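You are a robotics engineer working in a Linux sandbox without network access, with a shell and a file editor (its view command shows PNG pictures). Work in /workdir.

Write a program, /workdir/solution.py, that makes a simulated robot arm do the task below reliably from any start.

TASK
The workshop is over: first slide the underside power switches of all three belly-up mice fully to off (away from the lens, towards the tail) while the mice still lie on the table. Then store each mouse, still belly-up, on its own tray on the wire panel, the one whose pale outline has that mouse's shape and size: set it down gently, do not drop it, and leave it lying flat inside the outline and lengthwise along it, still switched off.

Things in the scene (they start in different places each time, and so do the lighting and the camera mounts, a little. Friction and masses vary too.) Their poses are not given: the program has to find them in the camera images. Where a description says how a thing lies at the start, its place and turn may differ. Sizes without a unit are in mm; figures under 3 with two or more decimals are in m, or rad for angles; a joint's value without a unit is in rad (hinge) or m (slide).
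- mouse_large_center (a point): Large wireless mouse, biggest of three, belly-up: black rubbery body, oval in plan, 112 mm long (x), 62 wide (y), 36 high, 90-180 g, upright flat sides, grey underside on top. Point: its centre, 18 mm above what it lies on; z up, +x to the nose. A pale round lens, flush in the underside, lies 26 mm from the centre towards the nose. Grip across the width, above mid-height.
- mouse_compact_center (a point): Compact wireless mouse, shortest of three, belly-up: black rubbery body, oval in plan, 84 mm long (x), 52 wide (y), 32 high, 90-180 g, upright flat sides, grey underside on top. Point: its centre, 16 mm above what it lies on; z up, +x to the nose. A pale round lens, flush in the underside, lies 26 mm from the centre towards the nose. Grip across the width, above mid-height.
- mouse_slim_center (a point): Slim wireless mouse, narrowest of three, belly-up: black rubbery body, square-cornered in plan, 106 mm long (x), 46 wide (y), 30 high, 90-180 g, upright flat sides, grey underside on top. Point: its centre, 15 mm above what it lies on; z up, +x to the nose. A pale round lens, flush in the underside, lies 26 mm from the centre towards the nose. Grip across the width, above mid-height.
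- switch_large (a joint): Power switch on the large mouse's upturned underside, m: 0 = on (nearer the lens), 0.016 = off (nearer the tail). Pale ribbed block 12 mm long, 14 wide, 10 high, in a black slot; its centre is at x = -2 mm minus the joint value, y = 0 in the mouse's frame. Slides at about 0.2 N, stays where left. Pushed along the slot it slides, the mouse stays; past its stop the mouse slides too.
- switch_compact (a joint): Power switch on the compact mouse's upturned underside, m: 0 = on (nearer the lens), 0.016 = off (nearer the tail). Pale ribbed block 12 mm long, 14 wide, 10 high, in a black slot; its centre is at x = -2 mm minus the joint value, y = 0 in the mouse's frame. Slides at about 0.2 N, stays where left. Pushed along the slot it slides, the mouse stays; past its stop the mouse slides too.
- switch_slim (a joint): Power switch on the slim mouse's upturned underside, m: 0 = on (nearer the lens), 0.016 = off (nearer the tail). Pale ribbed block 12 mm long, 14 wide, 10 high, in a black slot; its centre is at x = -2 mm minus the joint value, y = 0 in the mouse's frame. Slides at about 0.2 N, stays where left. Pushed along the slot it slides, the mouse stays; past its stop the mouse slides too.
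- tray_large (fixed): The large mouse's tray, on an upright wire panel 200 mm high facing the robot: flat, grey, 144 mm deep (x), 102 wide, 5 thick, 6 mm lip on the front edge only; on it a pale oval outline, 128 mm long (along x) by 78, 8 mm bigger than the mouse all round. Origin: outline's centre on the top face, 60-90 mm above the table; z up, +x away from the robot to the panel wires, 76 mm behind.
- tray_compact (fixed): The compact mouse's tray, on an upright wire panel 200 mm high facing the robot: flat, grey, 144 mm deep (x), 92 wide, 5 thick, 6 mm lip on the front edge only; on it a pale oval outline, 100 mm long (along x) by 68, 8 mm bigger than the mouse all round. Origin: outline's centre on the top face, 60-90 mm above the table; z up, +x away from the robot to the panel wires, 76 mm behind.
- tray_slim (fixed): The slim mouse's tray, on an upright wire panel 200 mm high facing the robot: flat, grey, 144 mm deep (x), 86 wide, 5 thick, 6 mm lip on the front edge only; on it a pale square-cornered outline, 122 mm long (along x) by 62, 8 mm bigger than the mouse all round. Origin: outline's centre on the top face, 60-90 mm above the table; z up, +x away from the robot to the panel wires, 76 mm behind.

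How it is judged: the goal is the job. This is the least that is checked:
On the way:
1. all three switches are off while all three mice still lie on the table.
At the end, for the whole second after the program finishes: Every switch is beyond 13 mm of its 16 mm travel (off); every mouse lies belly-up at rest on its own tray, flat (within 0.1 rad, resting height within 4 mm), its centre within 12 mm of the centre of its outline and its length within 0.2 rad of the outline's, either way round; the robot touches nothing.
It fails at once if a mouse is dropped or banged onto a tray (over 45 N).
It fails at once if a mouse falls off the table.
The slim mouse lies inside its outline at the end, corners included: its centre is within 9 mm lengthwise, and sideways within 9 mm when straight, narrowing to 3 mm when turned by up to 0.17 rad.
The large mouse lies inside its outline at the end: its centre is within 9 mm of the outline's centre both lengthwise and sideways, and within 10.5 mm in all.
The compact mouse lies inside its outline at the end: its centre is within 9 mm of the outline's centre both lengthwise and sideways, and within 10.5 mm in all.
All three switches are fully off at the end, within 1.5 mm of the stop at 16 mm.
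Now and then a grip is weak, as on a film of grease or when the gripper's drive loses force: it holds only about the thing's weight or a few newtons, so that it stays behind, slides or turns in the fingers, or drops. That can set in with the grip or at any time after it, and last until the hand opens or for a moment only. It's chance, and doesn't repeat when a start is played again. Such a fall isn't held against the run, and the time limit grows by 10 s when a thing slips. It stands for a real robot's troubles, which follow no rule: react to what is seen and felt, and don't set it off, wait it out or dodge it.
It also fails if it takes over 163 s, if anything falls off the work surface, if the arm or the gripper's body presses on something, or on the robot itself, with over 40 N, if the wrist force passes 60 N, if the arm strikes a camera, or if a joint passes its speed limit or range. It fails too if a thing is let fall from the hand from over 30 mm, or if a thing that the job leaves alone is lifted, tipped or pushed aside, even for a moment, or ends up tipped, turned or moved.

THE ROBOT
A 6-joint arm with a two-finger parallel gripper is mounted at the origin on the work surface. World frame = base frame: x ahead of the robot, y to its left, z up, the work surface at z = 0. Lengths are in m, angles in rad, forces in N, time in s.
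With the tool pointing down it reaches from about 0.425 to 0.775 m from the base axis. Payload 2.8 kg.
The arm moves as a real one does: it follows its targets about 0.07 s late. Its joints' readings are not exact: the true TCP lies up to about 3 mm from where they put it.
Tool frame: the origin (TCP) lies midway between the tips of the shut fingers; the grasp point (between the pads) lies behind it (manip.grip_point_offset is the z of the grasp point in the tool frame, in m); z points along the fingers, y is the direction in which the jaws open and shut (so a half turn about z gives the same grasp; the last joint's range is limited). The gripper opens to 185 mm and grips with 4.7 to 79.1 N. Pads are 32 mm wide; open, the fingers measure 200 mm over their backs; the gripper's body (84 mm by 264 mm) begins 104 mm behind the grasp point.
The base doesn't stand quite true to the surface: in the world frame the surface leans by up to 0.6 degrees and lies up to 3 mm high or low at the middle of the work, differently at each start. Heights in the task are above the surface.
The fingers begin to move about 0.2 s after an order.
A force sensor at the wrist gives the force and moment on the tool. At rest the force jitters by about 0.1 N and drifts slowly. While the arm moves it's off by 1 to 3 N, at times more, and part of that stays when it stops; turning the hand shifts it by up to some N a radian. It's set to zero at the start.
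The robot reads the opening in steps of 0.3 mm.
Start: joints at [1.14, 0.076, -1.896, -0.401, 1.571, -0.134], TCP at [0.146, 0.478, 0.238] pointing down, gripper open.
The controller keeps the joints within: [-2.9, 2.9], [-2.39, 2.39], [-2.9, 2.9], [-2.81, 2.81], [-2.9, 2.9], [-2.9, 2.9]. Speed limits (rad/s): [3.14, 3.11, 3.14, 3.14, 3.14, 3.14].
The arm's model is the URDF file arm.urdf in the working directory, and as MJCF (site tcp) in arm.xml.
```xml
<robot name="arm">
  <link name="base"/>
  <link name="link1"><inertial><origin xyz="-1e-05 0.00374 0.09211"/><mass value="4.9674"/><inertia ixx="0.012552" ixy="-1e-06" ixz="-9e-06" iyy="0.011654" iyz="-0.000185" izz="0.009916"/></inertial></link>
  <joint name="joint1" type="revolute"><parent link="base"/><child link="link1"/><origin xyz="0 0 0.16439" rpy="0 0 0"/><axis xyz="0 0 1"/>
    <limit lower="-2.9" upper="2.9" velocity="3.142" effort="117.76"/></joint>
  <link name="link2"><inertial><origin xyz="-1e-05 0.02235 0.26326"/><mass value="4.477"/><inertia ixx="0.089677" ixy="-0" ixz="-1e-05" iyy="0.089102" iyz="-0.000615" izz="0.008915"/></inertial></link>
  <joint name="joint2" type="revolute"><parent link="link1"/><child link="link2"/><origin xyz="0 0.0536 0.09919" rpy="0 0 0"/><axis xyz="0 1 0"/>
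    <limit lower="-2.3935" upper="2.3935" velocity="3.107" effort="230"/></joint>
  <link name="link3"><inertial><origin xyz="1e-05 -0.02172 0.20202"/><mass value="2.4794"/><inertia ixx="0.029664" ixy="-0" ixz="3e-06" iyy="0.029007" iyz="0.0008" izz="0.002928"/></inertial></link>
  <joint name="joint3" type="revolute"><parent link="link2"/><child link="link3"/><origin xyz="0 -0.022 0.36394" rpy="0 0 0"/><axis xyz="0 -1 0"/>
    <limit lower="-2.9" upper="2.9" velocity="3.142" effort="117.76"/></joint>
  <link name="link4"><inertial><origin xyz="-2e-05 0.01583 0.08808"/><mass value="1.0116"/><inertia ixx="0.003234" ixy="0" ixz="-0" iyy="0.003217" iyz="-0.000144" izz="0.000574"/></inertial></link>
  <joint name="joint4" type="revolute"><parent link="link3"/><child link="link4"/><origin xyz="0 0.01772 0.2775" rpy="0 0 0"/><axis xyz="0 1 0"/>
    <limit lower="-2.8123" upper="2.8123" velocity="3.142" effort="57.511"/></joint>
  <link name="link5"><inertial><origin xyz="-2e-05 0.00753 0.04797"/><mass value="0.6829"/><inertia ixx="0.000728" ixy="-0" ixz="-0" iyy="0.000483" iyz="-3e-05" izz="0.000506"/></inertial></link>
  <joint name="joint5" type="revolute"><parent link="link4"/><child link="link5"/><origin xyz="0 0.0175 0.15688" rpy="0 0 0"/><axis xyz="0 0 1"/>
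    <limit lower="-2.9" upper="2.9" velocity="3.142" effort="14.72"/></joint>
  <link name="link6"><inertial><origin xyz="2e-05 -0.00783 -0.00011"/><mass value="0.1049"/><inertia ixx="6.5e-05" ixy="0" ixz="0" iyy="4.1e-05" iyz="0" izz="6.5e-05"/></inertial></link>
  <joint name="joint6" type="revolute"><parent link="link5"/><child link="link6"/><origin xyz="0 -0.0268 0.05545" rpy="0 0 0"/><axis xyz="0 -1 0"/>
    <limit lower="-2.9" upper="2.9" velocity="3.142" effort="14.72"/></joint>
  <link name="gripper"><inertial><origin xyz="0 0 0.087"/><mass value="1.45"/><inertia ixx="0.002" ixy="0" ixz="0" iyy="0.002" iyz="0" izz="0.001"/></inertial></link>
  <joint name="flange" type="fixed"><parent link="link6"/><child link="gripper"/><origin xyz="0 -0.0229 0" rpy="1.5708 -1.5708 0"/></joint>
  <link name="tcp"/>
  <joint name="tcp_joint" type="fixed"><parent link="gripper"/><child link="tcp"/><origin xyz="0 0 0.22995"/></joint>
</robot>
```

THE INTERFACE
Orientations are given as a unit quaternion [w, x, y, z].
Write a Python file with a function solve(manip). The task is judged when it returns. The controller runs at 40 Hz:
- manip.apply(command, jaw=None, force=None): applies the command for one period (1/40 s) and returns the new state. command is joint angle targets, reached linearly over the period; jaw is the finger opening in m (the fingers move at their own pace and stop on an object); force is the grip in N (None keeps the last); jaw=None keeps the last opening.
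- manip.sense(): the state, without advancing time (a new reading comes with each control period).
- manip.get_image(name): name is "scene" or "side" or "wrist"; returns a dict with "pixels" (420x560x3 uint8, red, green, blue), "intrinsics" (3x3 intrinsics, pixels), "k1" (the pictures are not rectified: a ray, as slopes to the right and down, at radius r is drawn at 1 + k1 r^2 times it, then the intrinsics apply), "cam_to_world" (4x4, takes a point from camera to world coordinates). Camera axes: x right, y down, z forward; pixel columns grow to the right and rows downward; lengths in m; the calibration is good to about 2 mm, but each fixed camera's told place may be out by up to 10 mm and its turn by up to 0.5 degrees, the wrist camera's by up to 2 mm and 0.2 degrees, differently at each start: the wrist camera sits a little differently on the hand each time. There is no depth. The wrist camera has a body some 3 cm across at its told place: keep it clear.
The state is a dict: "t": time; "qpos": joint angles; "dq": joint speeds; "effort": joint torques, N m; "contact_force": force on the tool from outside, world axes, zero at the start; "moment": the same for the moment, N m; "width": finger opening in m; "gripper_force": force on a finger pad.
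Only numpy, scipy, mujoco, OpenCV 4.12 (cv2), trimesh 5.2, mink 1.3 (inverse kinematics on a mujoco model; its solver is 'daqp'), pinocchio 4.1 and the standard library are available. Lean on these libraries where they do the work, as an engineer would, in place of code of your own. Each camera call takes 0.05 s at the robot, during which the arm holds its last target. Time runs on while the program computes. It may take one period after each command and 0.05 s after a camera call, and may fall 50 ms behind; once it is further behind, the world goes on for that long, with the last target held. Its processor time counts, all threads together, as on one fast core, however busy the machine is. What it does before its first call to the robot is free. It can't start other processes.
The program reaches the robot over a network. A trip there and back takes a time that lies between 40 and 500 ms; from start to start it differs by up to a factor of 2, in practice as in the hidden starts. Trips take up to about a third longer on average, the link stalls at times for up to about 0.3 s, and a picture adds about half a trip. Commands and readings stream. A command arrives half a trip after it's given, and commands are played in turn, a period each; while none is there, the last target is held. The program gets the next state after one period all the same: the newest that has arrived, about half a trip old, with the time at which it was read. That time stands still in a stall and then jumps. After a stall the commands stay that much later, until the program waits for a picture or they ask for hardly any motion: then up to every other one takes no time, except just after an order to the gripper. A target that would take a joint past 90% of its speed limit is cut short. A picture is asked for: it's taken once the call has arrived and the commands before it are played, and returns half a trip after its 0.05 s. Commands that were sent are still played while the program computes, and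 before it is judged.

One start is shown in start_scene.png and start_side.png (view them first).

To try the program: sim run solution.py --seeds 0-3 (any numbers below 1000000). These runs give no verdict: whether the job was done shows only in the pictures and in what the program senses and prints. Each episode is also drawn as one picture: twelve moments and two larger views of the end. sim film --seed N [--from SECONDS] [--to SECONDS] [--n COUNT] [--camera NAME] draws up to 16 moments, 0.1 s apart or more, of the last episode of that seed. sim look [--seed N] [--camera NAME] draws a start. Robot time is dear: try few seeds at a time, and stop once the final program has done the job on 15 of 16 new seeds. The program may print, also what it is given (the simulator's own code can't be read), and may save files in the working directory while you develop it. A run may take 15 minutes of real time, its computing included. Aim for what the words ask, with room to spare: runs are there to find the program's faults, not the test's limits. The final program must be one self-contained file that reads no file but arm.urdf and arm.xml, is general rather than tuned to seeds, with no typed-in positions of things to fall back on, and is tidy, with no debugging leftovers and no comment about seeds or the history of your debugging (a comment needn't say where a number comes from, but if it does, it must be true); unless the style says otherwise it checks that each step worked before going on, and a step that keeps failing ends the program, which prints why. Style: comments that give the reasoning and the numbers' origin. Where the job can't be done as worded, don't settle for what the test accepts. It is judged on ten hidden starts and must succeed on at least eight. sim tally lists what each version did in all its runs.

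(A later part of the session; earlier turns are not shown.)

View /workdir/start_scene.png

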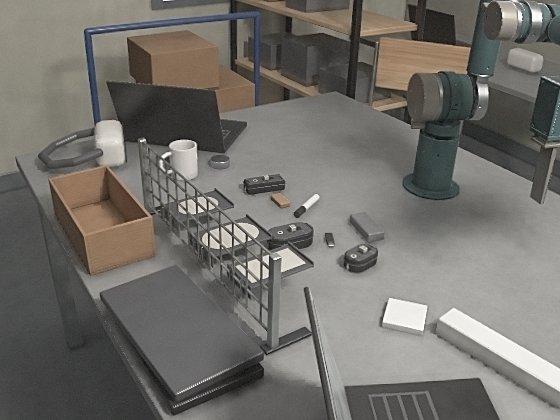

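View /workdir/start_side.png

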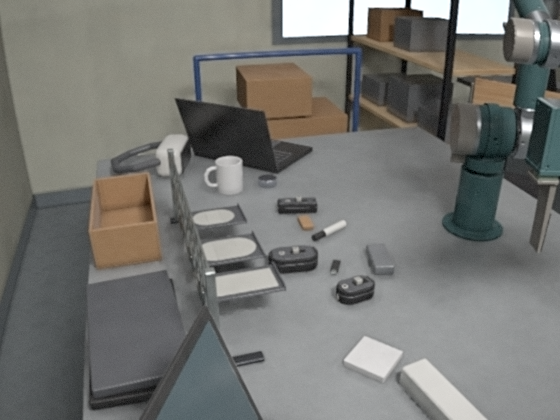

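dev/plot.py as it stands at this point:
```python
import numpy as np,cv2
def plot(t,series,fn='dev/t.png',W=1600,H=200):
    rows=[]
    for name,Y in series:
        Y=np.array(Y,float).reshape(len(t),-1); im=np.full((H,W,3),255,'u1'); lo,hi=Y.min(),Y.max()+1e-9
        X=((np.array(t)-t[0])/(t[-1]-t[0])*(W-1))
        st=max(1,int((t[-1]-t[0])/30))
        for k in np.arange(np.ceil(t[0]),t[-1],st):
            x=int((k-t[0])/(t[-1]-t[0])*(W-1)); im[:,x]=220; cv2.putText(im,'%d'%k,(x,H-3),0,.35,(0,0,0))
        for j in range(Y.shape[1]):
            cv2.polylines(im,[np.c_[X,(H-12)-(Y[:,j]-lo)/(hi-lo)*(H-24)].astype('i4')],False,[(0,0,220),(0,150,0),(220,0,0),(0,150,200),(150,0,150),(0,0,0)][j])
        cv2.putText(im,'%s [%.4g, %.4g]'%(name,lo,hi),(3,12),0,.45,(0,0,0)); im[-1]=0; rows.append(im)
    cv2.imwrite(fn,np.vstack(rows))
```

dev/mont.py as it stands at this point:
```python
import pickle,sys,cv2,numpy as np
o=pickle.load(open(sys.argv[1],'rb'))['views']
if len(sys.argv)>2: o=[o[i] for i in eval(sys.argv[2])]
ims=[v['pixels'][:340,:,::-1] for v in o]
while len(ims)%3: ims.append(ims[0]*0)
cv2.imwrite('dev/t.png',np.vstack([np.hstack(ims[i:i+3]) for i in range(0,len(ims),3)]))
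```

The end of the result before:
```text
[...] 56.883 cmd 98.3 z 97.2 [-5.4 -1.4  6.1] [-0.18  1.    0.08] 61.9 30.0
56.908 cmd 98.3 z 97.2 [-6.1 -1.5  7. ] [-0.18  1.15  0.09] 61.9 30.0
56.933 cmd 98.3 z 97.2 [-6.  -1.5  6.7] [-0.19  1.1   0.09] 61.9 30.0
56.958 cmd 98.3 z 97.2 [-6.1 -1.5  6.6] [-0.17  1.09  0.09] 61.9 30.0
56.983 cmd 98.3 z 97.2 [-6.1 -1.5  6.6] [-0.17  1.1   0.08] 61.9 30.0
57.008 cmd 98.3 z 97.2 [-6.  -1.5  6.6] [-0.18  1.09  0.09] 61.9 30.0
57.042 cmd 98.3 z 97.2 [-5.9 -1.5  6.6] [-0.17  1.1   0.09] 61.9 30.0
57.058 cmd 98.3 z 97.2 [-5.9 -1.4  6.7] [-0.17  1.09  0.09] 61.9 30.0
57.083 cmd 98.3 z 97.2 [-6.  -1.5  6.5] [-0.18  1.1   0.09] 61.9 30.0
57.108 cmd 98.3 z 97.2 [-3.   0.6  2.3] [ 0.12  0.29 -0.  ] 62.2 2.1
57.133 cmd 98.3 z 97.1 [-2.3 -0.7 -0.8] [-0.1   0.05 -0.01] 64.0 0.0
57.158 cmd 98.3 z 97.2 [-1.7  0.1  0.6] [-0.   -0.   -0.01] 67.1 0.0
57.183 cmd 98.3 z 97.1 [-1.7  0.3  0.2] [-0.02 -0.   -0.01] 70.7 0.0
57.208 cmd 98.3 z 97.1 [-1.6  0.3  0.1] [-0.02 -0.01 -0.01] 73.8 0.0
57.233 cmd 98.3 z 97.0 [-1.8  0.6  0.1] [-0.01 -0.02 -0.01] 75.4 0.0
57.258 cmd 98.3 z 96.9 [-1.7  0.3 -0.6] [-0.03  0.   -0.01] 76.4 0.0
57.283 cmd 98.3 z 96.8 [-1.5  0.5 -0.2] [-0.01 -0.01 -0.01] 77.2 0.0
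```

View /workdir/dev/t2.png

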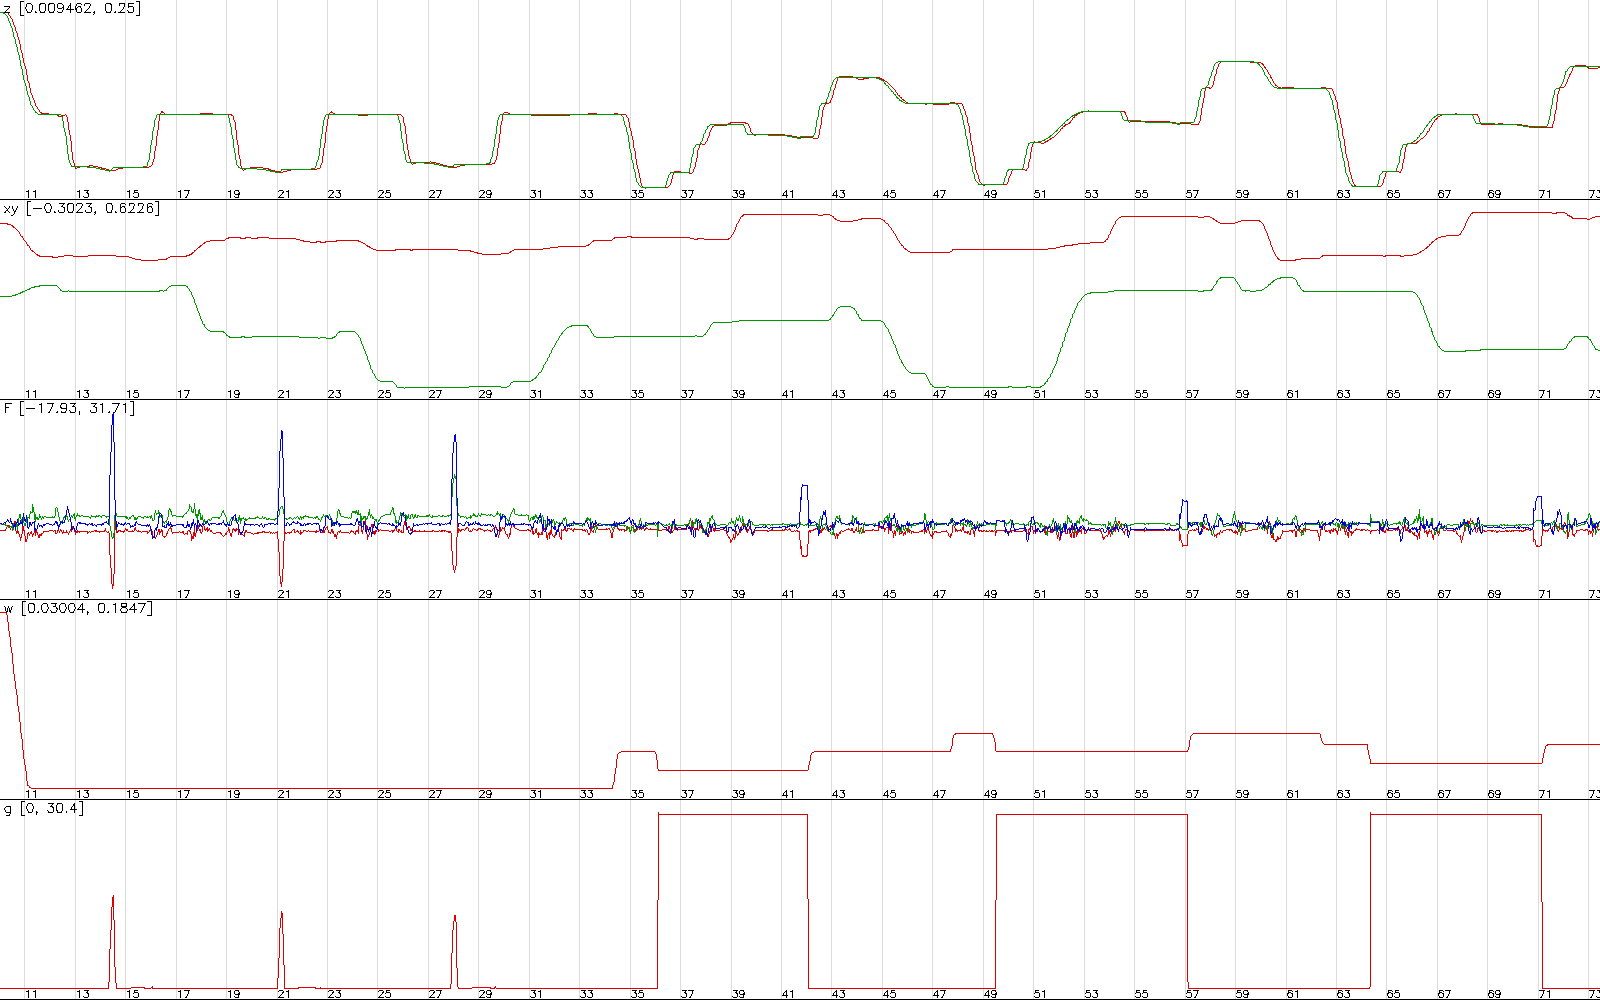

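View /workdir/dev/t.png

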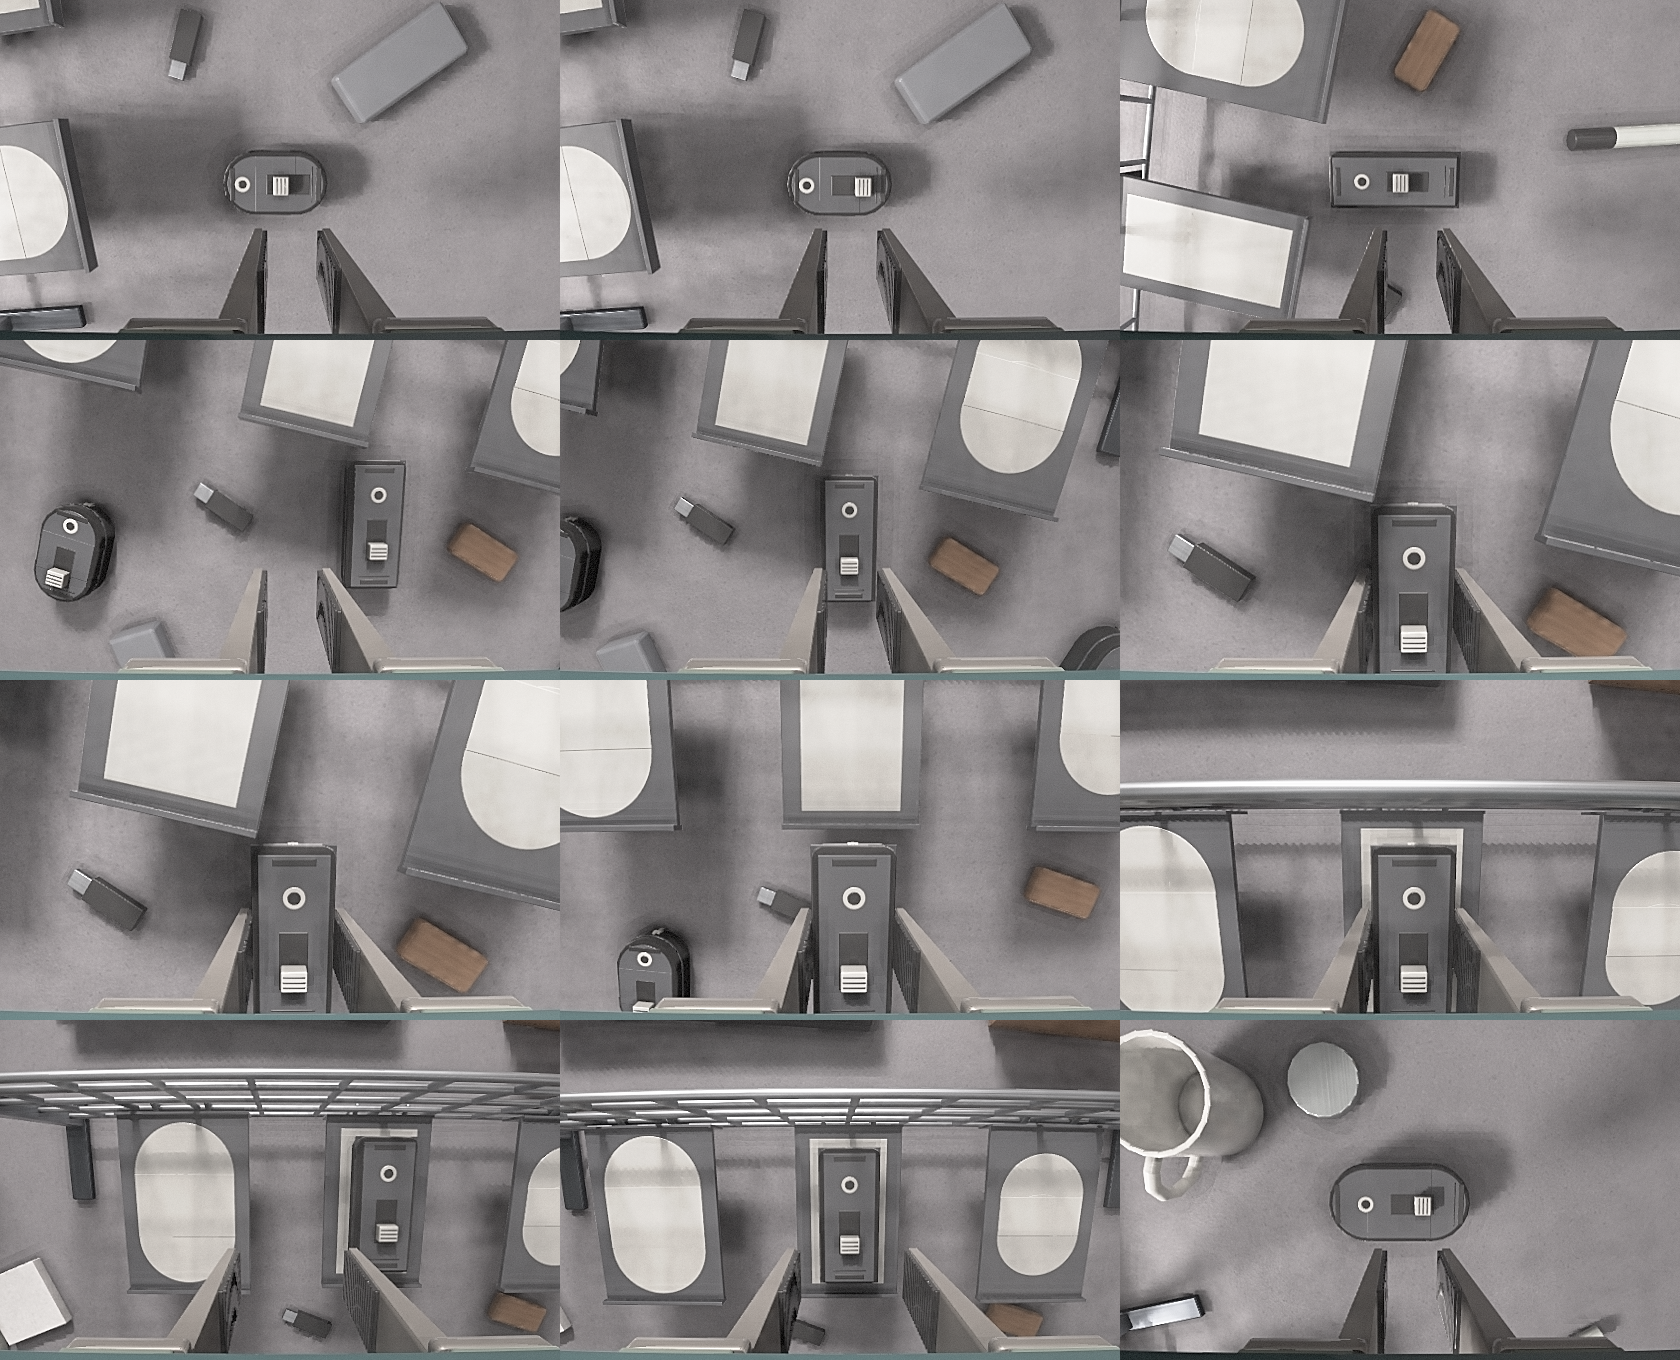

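```bash
cd /workdir; cat > dev/a5.py <<'E'
import pickle,numpy as np,mujoco,sys,cv2
from plot import plot
m=mujoco.MjModel.from_xml_path('arm.xml');d=mujoco.MjData(m)
def fk(q): d.qpos[:]=q;mujoco.mj_kinematics(m,d);return d.site_xpos[0].copy()
L=pickle.load(open(f'dev/r{sys.argv[1]}.pkl','rb'))['log']
L=[(q,s) for q,s,k in L if float(sys.argv[2])<=s['t']<=float(sys.argv[3])]
t=[s['t'] for q,s in L]
plot(t,[('z',[(fk(s['qpos'])[2],fk(q)[2]) for q,s in L]),('err',[np.clip(fk(s['qpos'])-fk(q),-.004,.004) for q,s in L]),('qerr',[np.clip(s['qpos']-q,-.01,.01) for q,s in L])],fn='dev/t2.png',H=300)
E
python dev/a5.py 0 31 43
python - <<'E'
import pickle,cv2,numpy as np
f=pickle.load(open('dev/s1.pkl','rb'))['fixed']
cv2.imwrite('dev/t.png',np.hstack([cv2.resize(v['pixels'][50:250,50:350,::-1],None,fx=3,fy=3,interpolation=cv2.INTER_CUBIC) for v in f]))
E
```

View /workdir/dev/t2.png

View /workdir/dev/t.png

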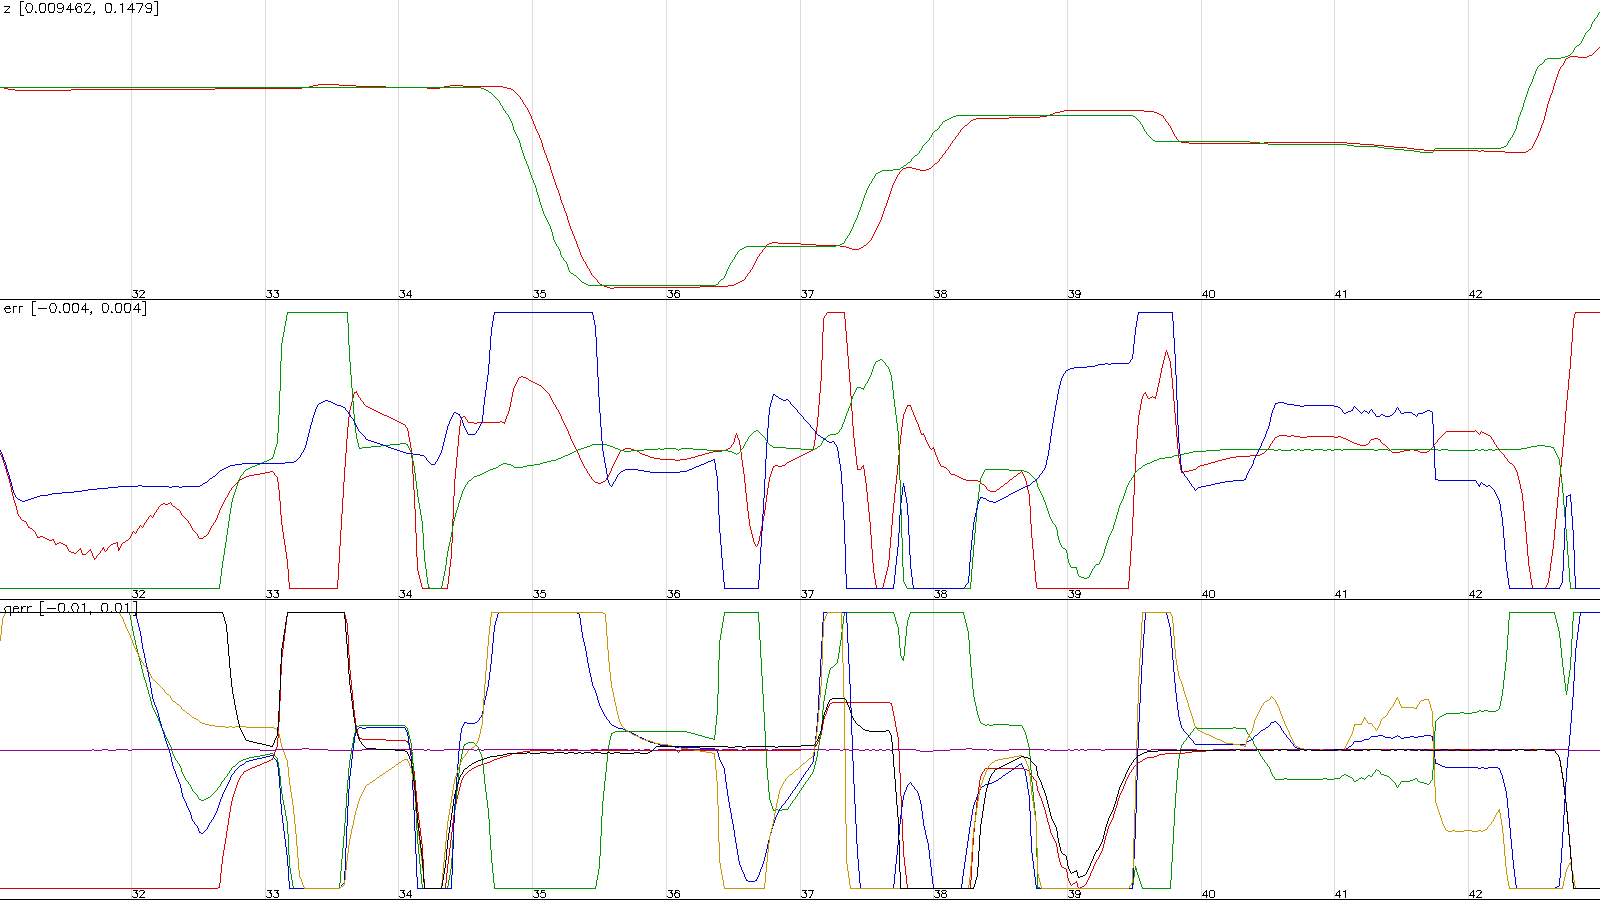

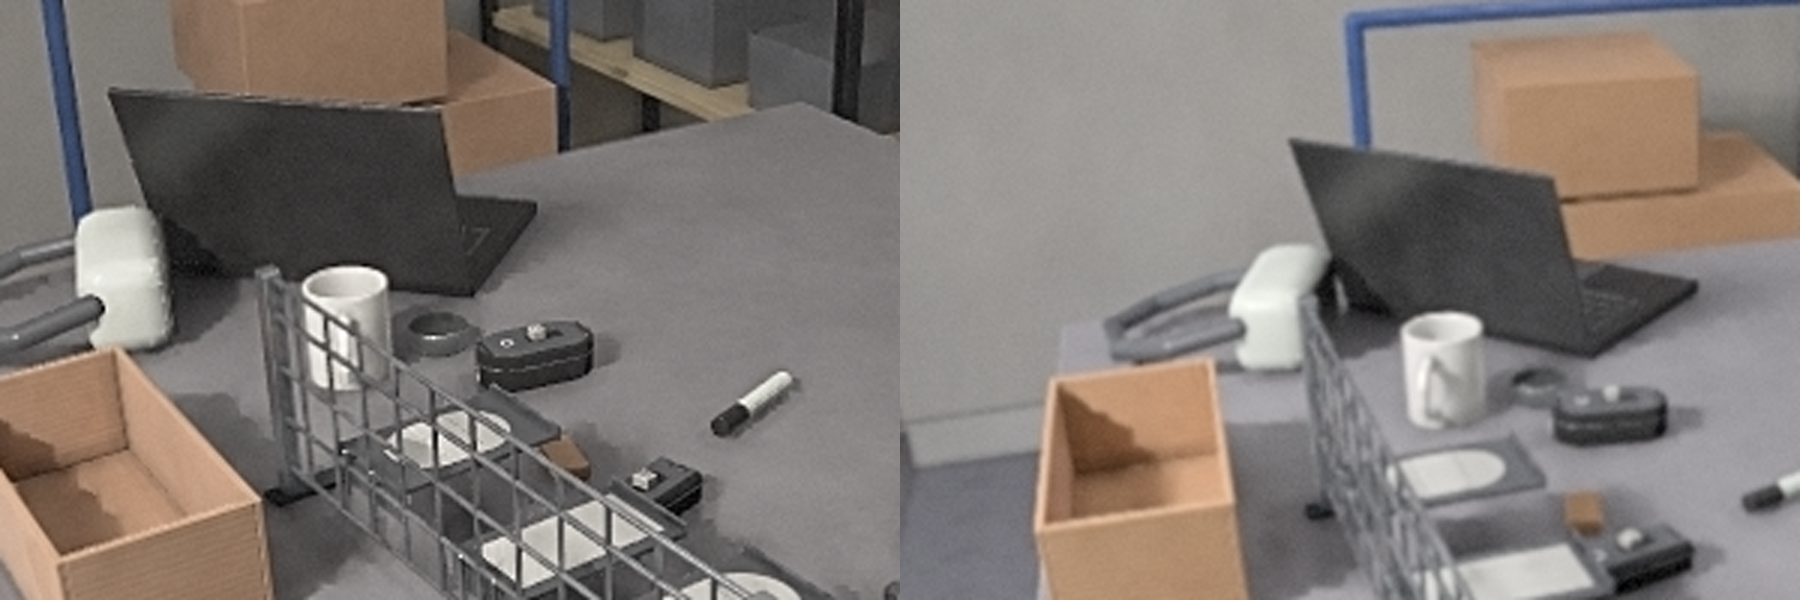

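```bash
cd /workdir; python - <<'E'
import pickle,cv2,numpy as np
f=pickle.load(open('dev/s1.pkl','rb'))['fixed']
def ray(im,uv):
    p=cv2.undistortPoints(np.array([[uv]],float),im['intrinsics'],np.array([im['k1'],0,0,0]))[0,0]
    T=im['cam_to_world']; return T[:3,3],T[:3,:3]@[*p,1]
for n,a,b in [('lid',(441,110),(650,178)),('hinge',(470,293),(693,352)),('mug',(346,283),(543,325)),('post',(268,270),(408,300)),('switch',(536,328),(711,390))]:
    (o1,d1),(o2,d2)=[ray(im,50+(np.array(p)-1)/3) for im,p in zip(f,(a,b))]
    s,t=np.linalg.lstsq(np.c_[d1,-d2],o2-o1,rcond=None)[0];print(n,(o1+s*d1).round(3),(o2+t*d2).round(3))
E
```

```text
lid [ 0.446 -0.431  0.208] [ 0.443 -0.433  0.216]
hinge [ 0.388 -0.495 -0.013] [ 0.383 -0.5    0.001]
mug [ 0.564 -0.406  0.073] [ 0.56  -0.41   0.086]
post [ 0.704 -0.236  0.18 ] [ 0.701 -0.238  0.188]
switch [ 0.421 -0.311  0.028] [ 0.418 -0.314  0.038]
```

```bash
cd /workdir; python dev/mont.py dev/r0.pkl "[0,2,3,4,11,21,22,23,24]"; sim film --seed 1 --from 46 --to 52 --n 8 --camera side
```

View /workdir/dev/t.png

```text
picture: /workdir/pics/part_0_1.png
```

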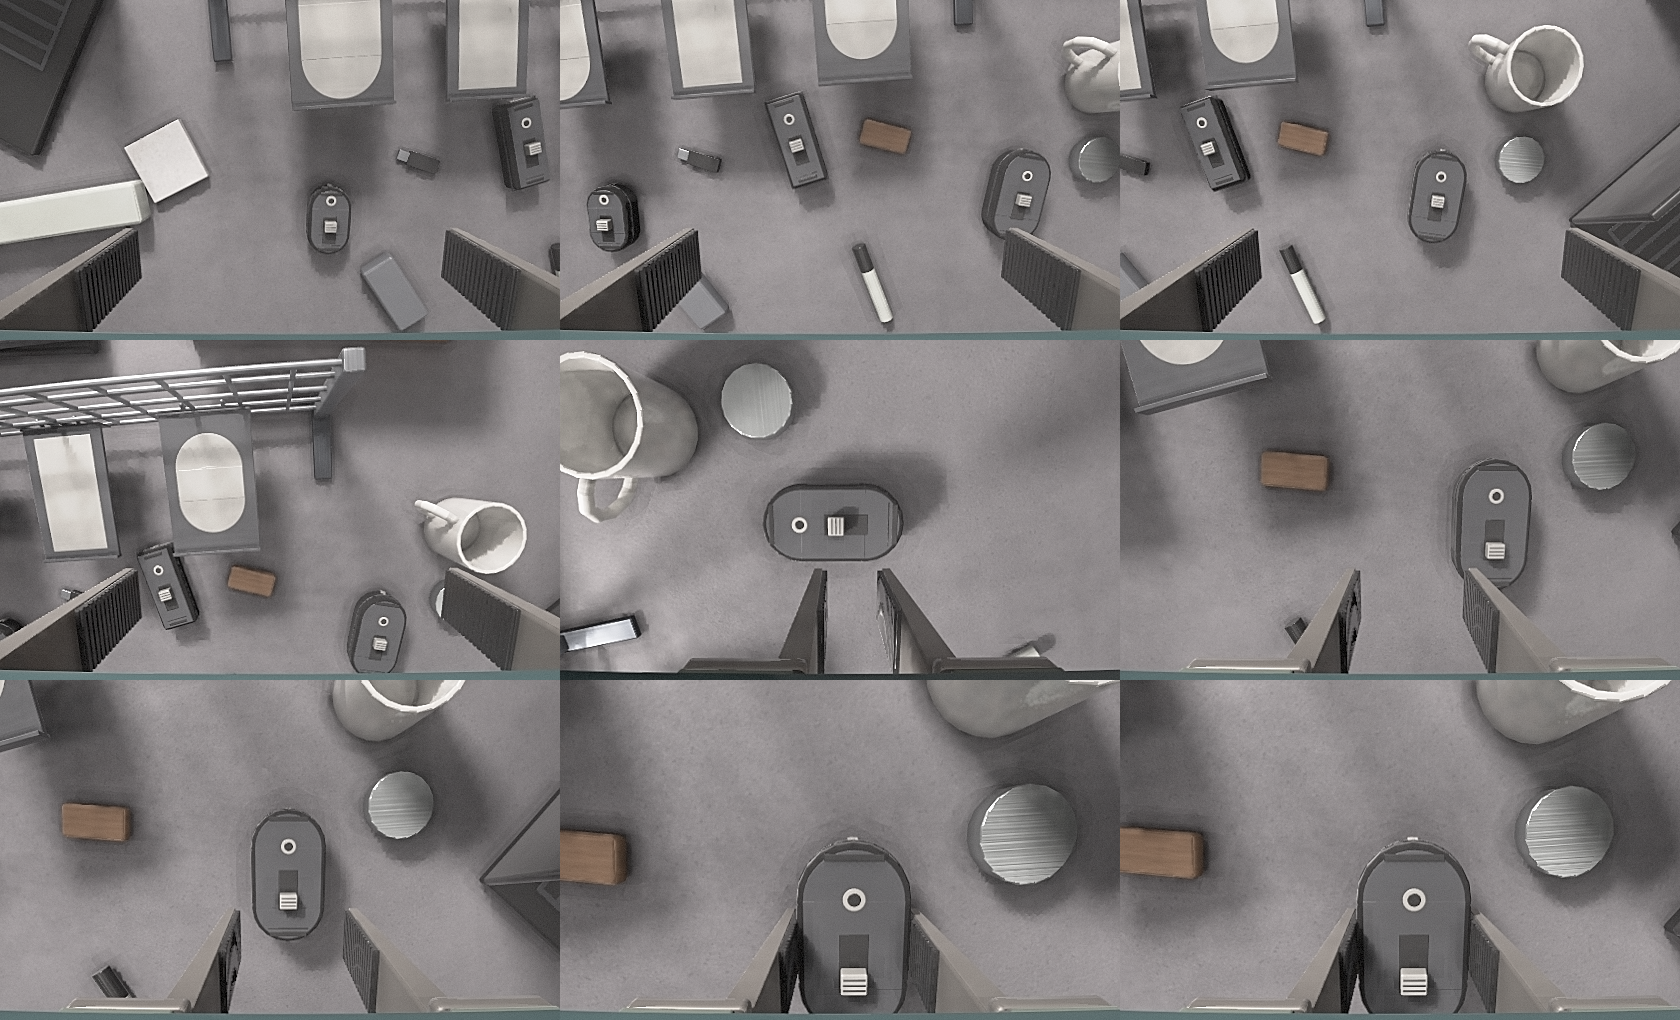

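```bash
cd /workdir; python - <<'E'
import pickle,cv2,numpy as np
V=pickle.load(open('dev/r0.pkl','rb'))['views'];f=pickle.load(open('dev/s1.pkl','rb'))['fixed']
def ray(im,uv):
    p=cv2.undistortPoints(np.array([[uv]],float),im['intrinsics'],np.array([im['k1'],0,0,0]))[0,0]
    T=im['cam_to_world']; return T[:3,3],T[:3,:3]@[*p,1]
o,a=ray(V[3],(451,221));_,b=ray(V[3],(559,122));n=np.cross(a,b)
for im,p in [(f[0],(441,110)),(f[1],(650,178)),(f[0],(470,293))]:
    o2,d=ray(im,50+(np.array(p)-1)/3); print((o2+d*((o-o2)@n)/(d@n)).round(3))
print(o+a*(0.01-o[2])/a[2], o+b*(0.2-o[2])/b[2],o+b*(0.15-o[2])/b[2])
o3,c=ray(V[22],(559,110)); print(o3+c*((o-o3)@n)/(c@n))
E
```

View /workdir/pics/part_0_1.png

```text
[ 0.466 -0.393  0.222]
[ 0.458 -0.376  0.233]
[ 0.39  -0.491 -0.012]
[ 0.39093743 -0.4758456   0.01      ] [ 0.51031673 -0.45373975  0.2       ] [ 0.51219642 -0.49295542  0.15      ]
[ 0.4637959  -0.56263675 -0.00835942]
```

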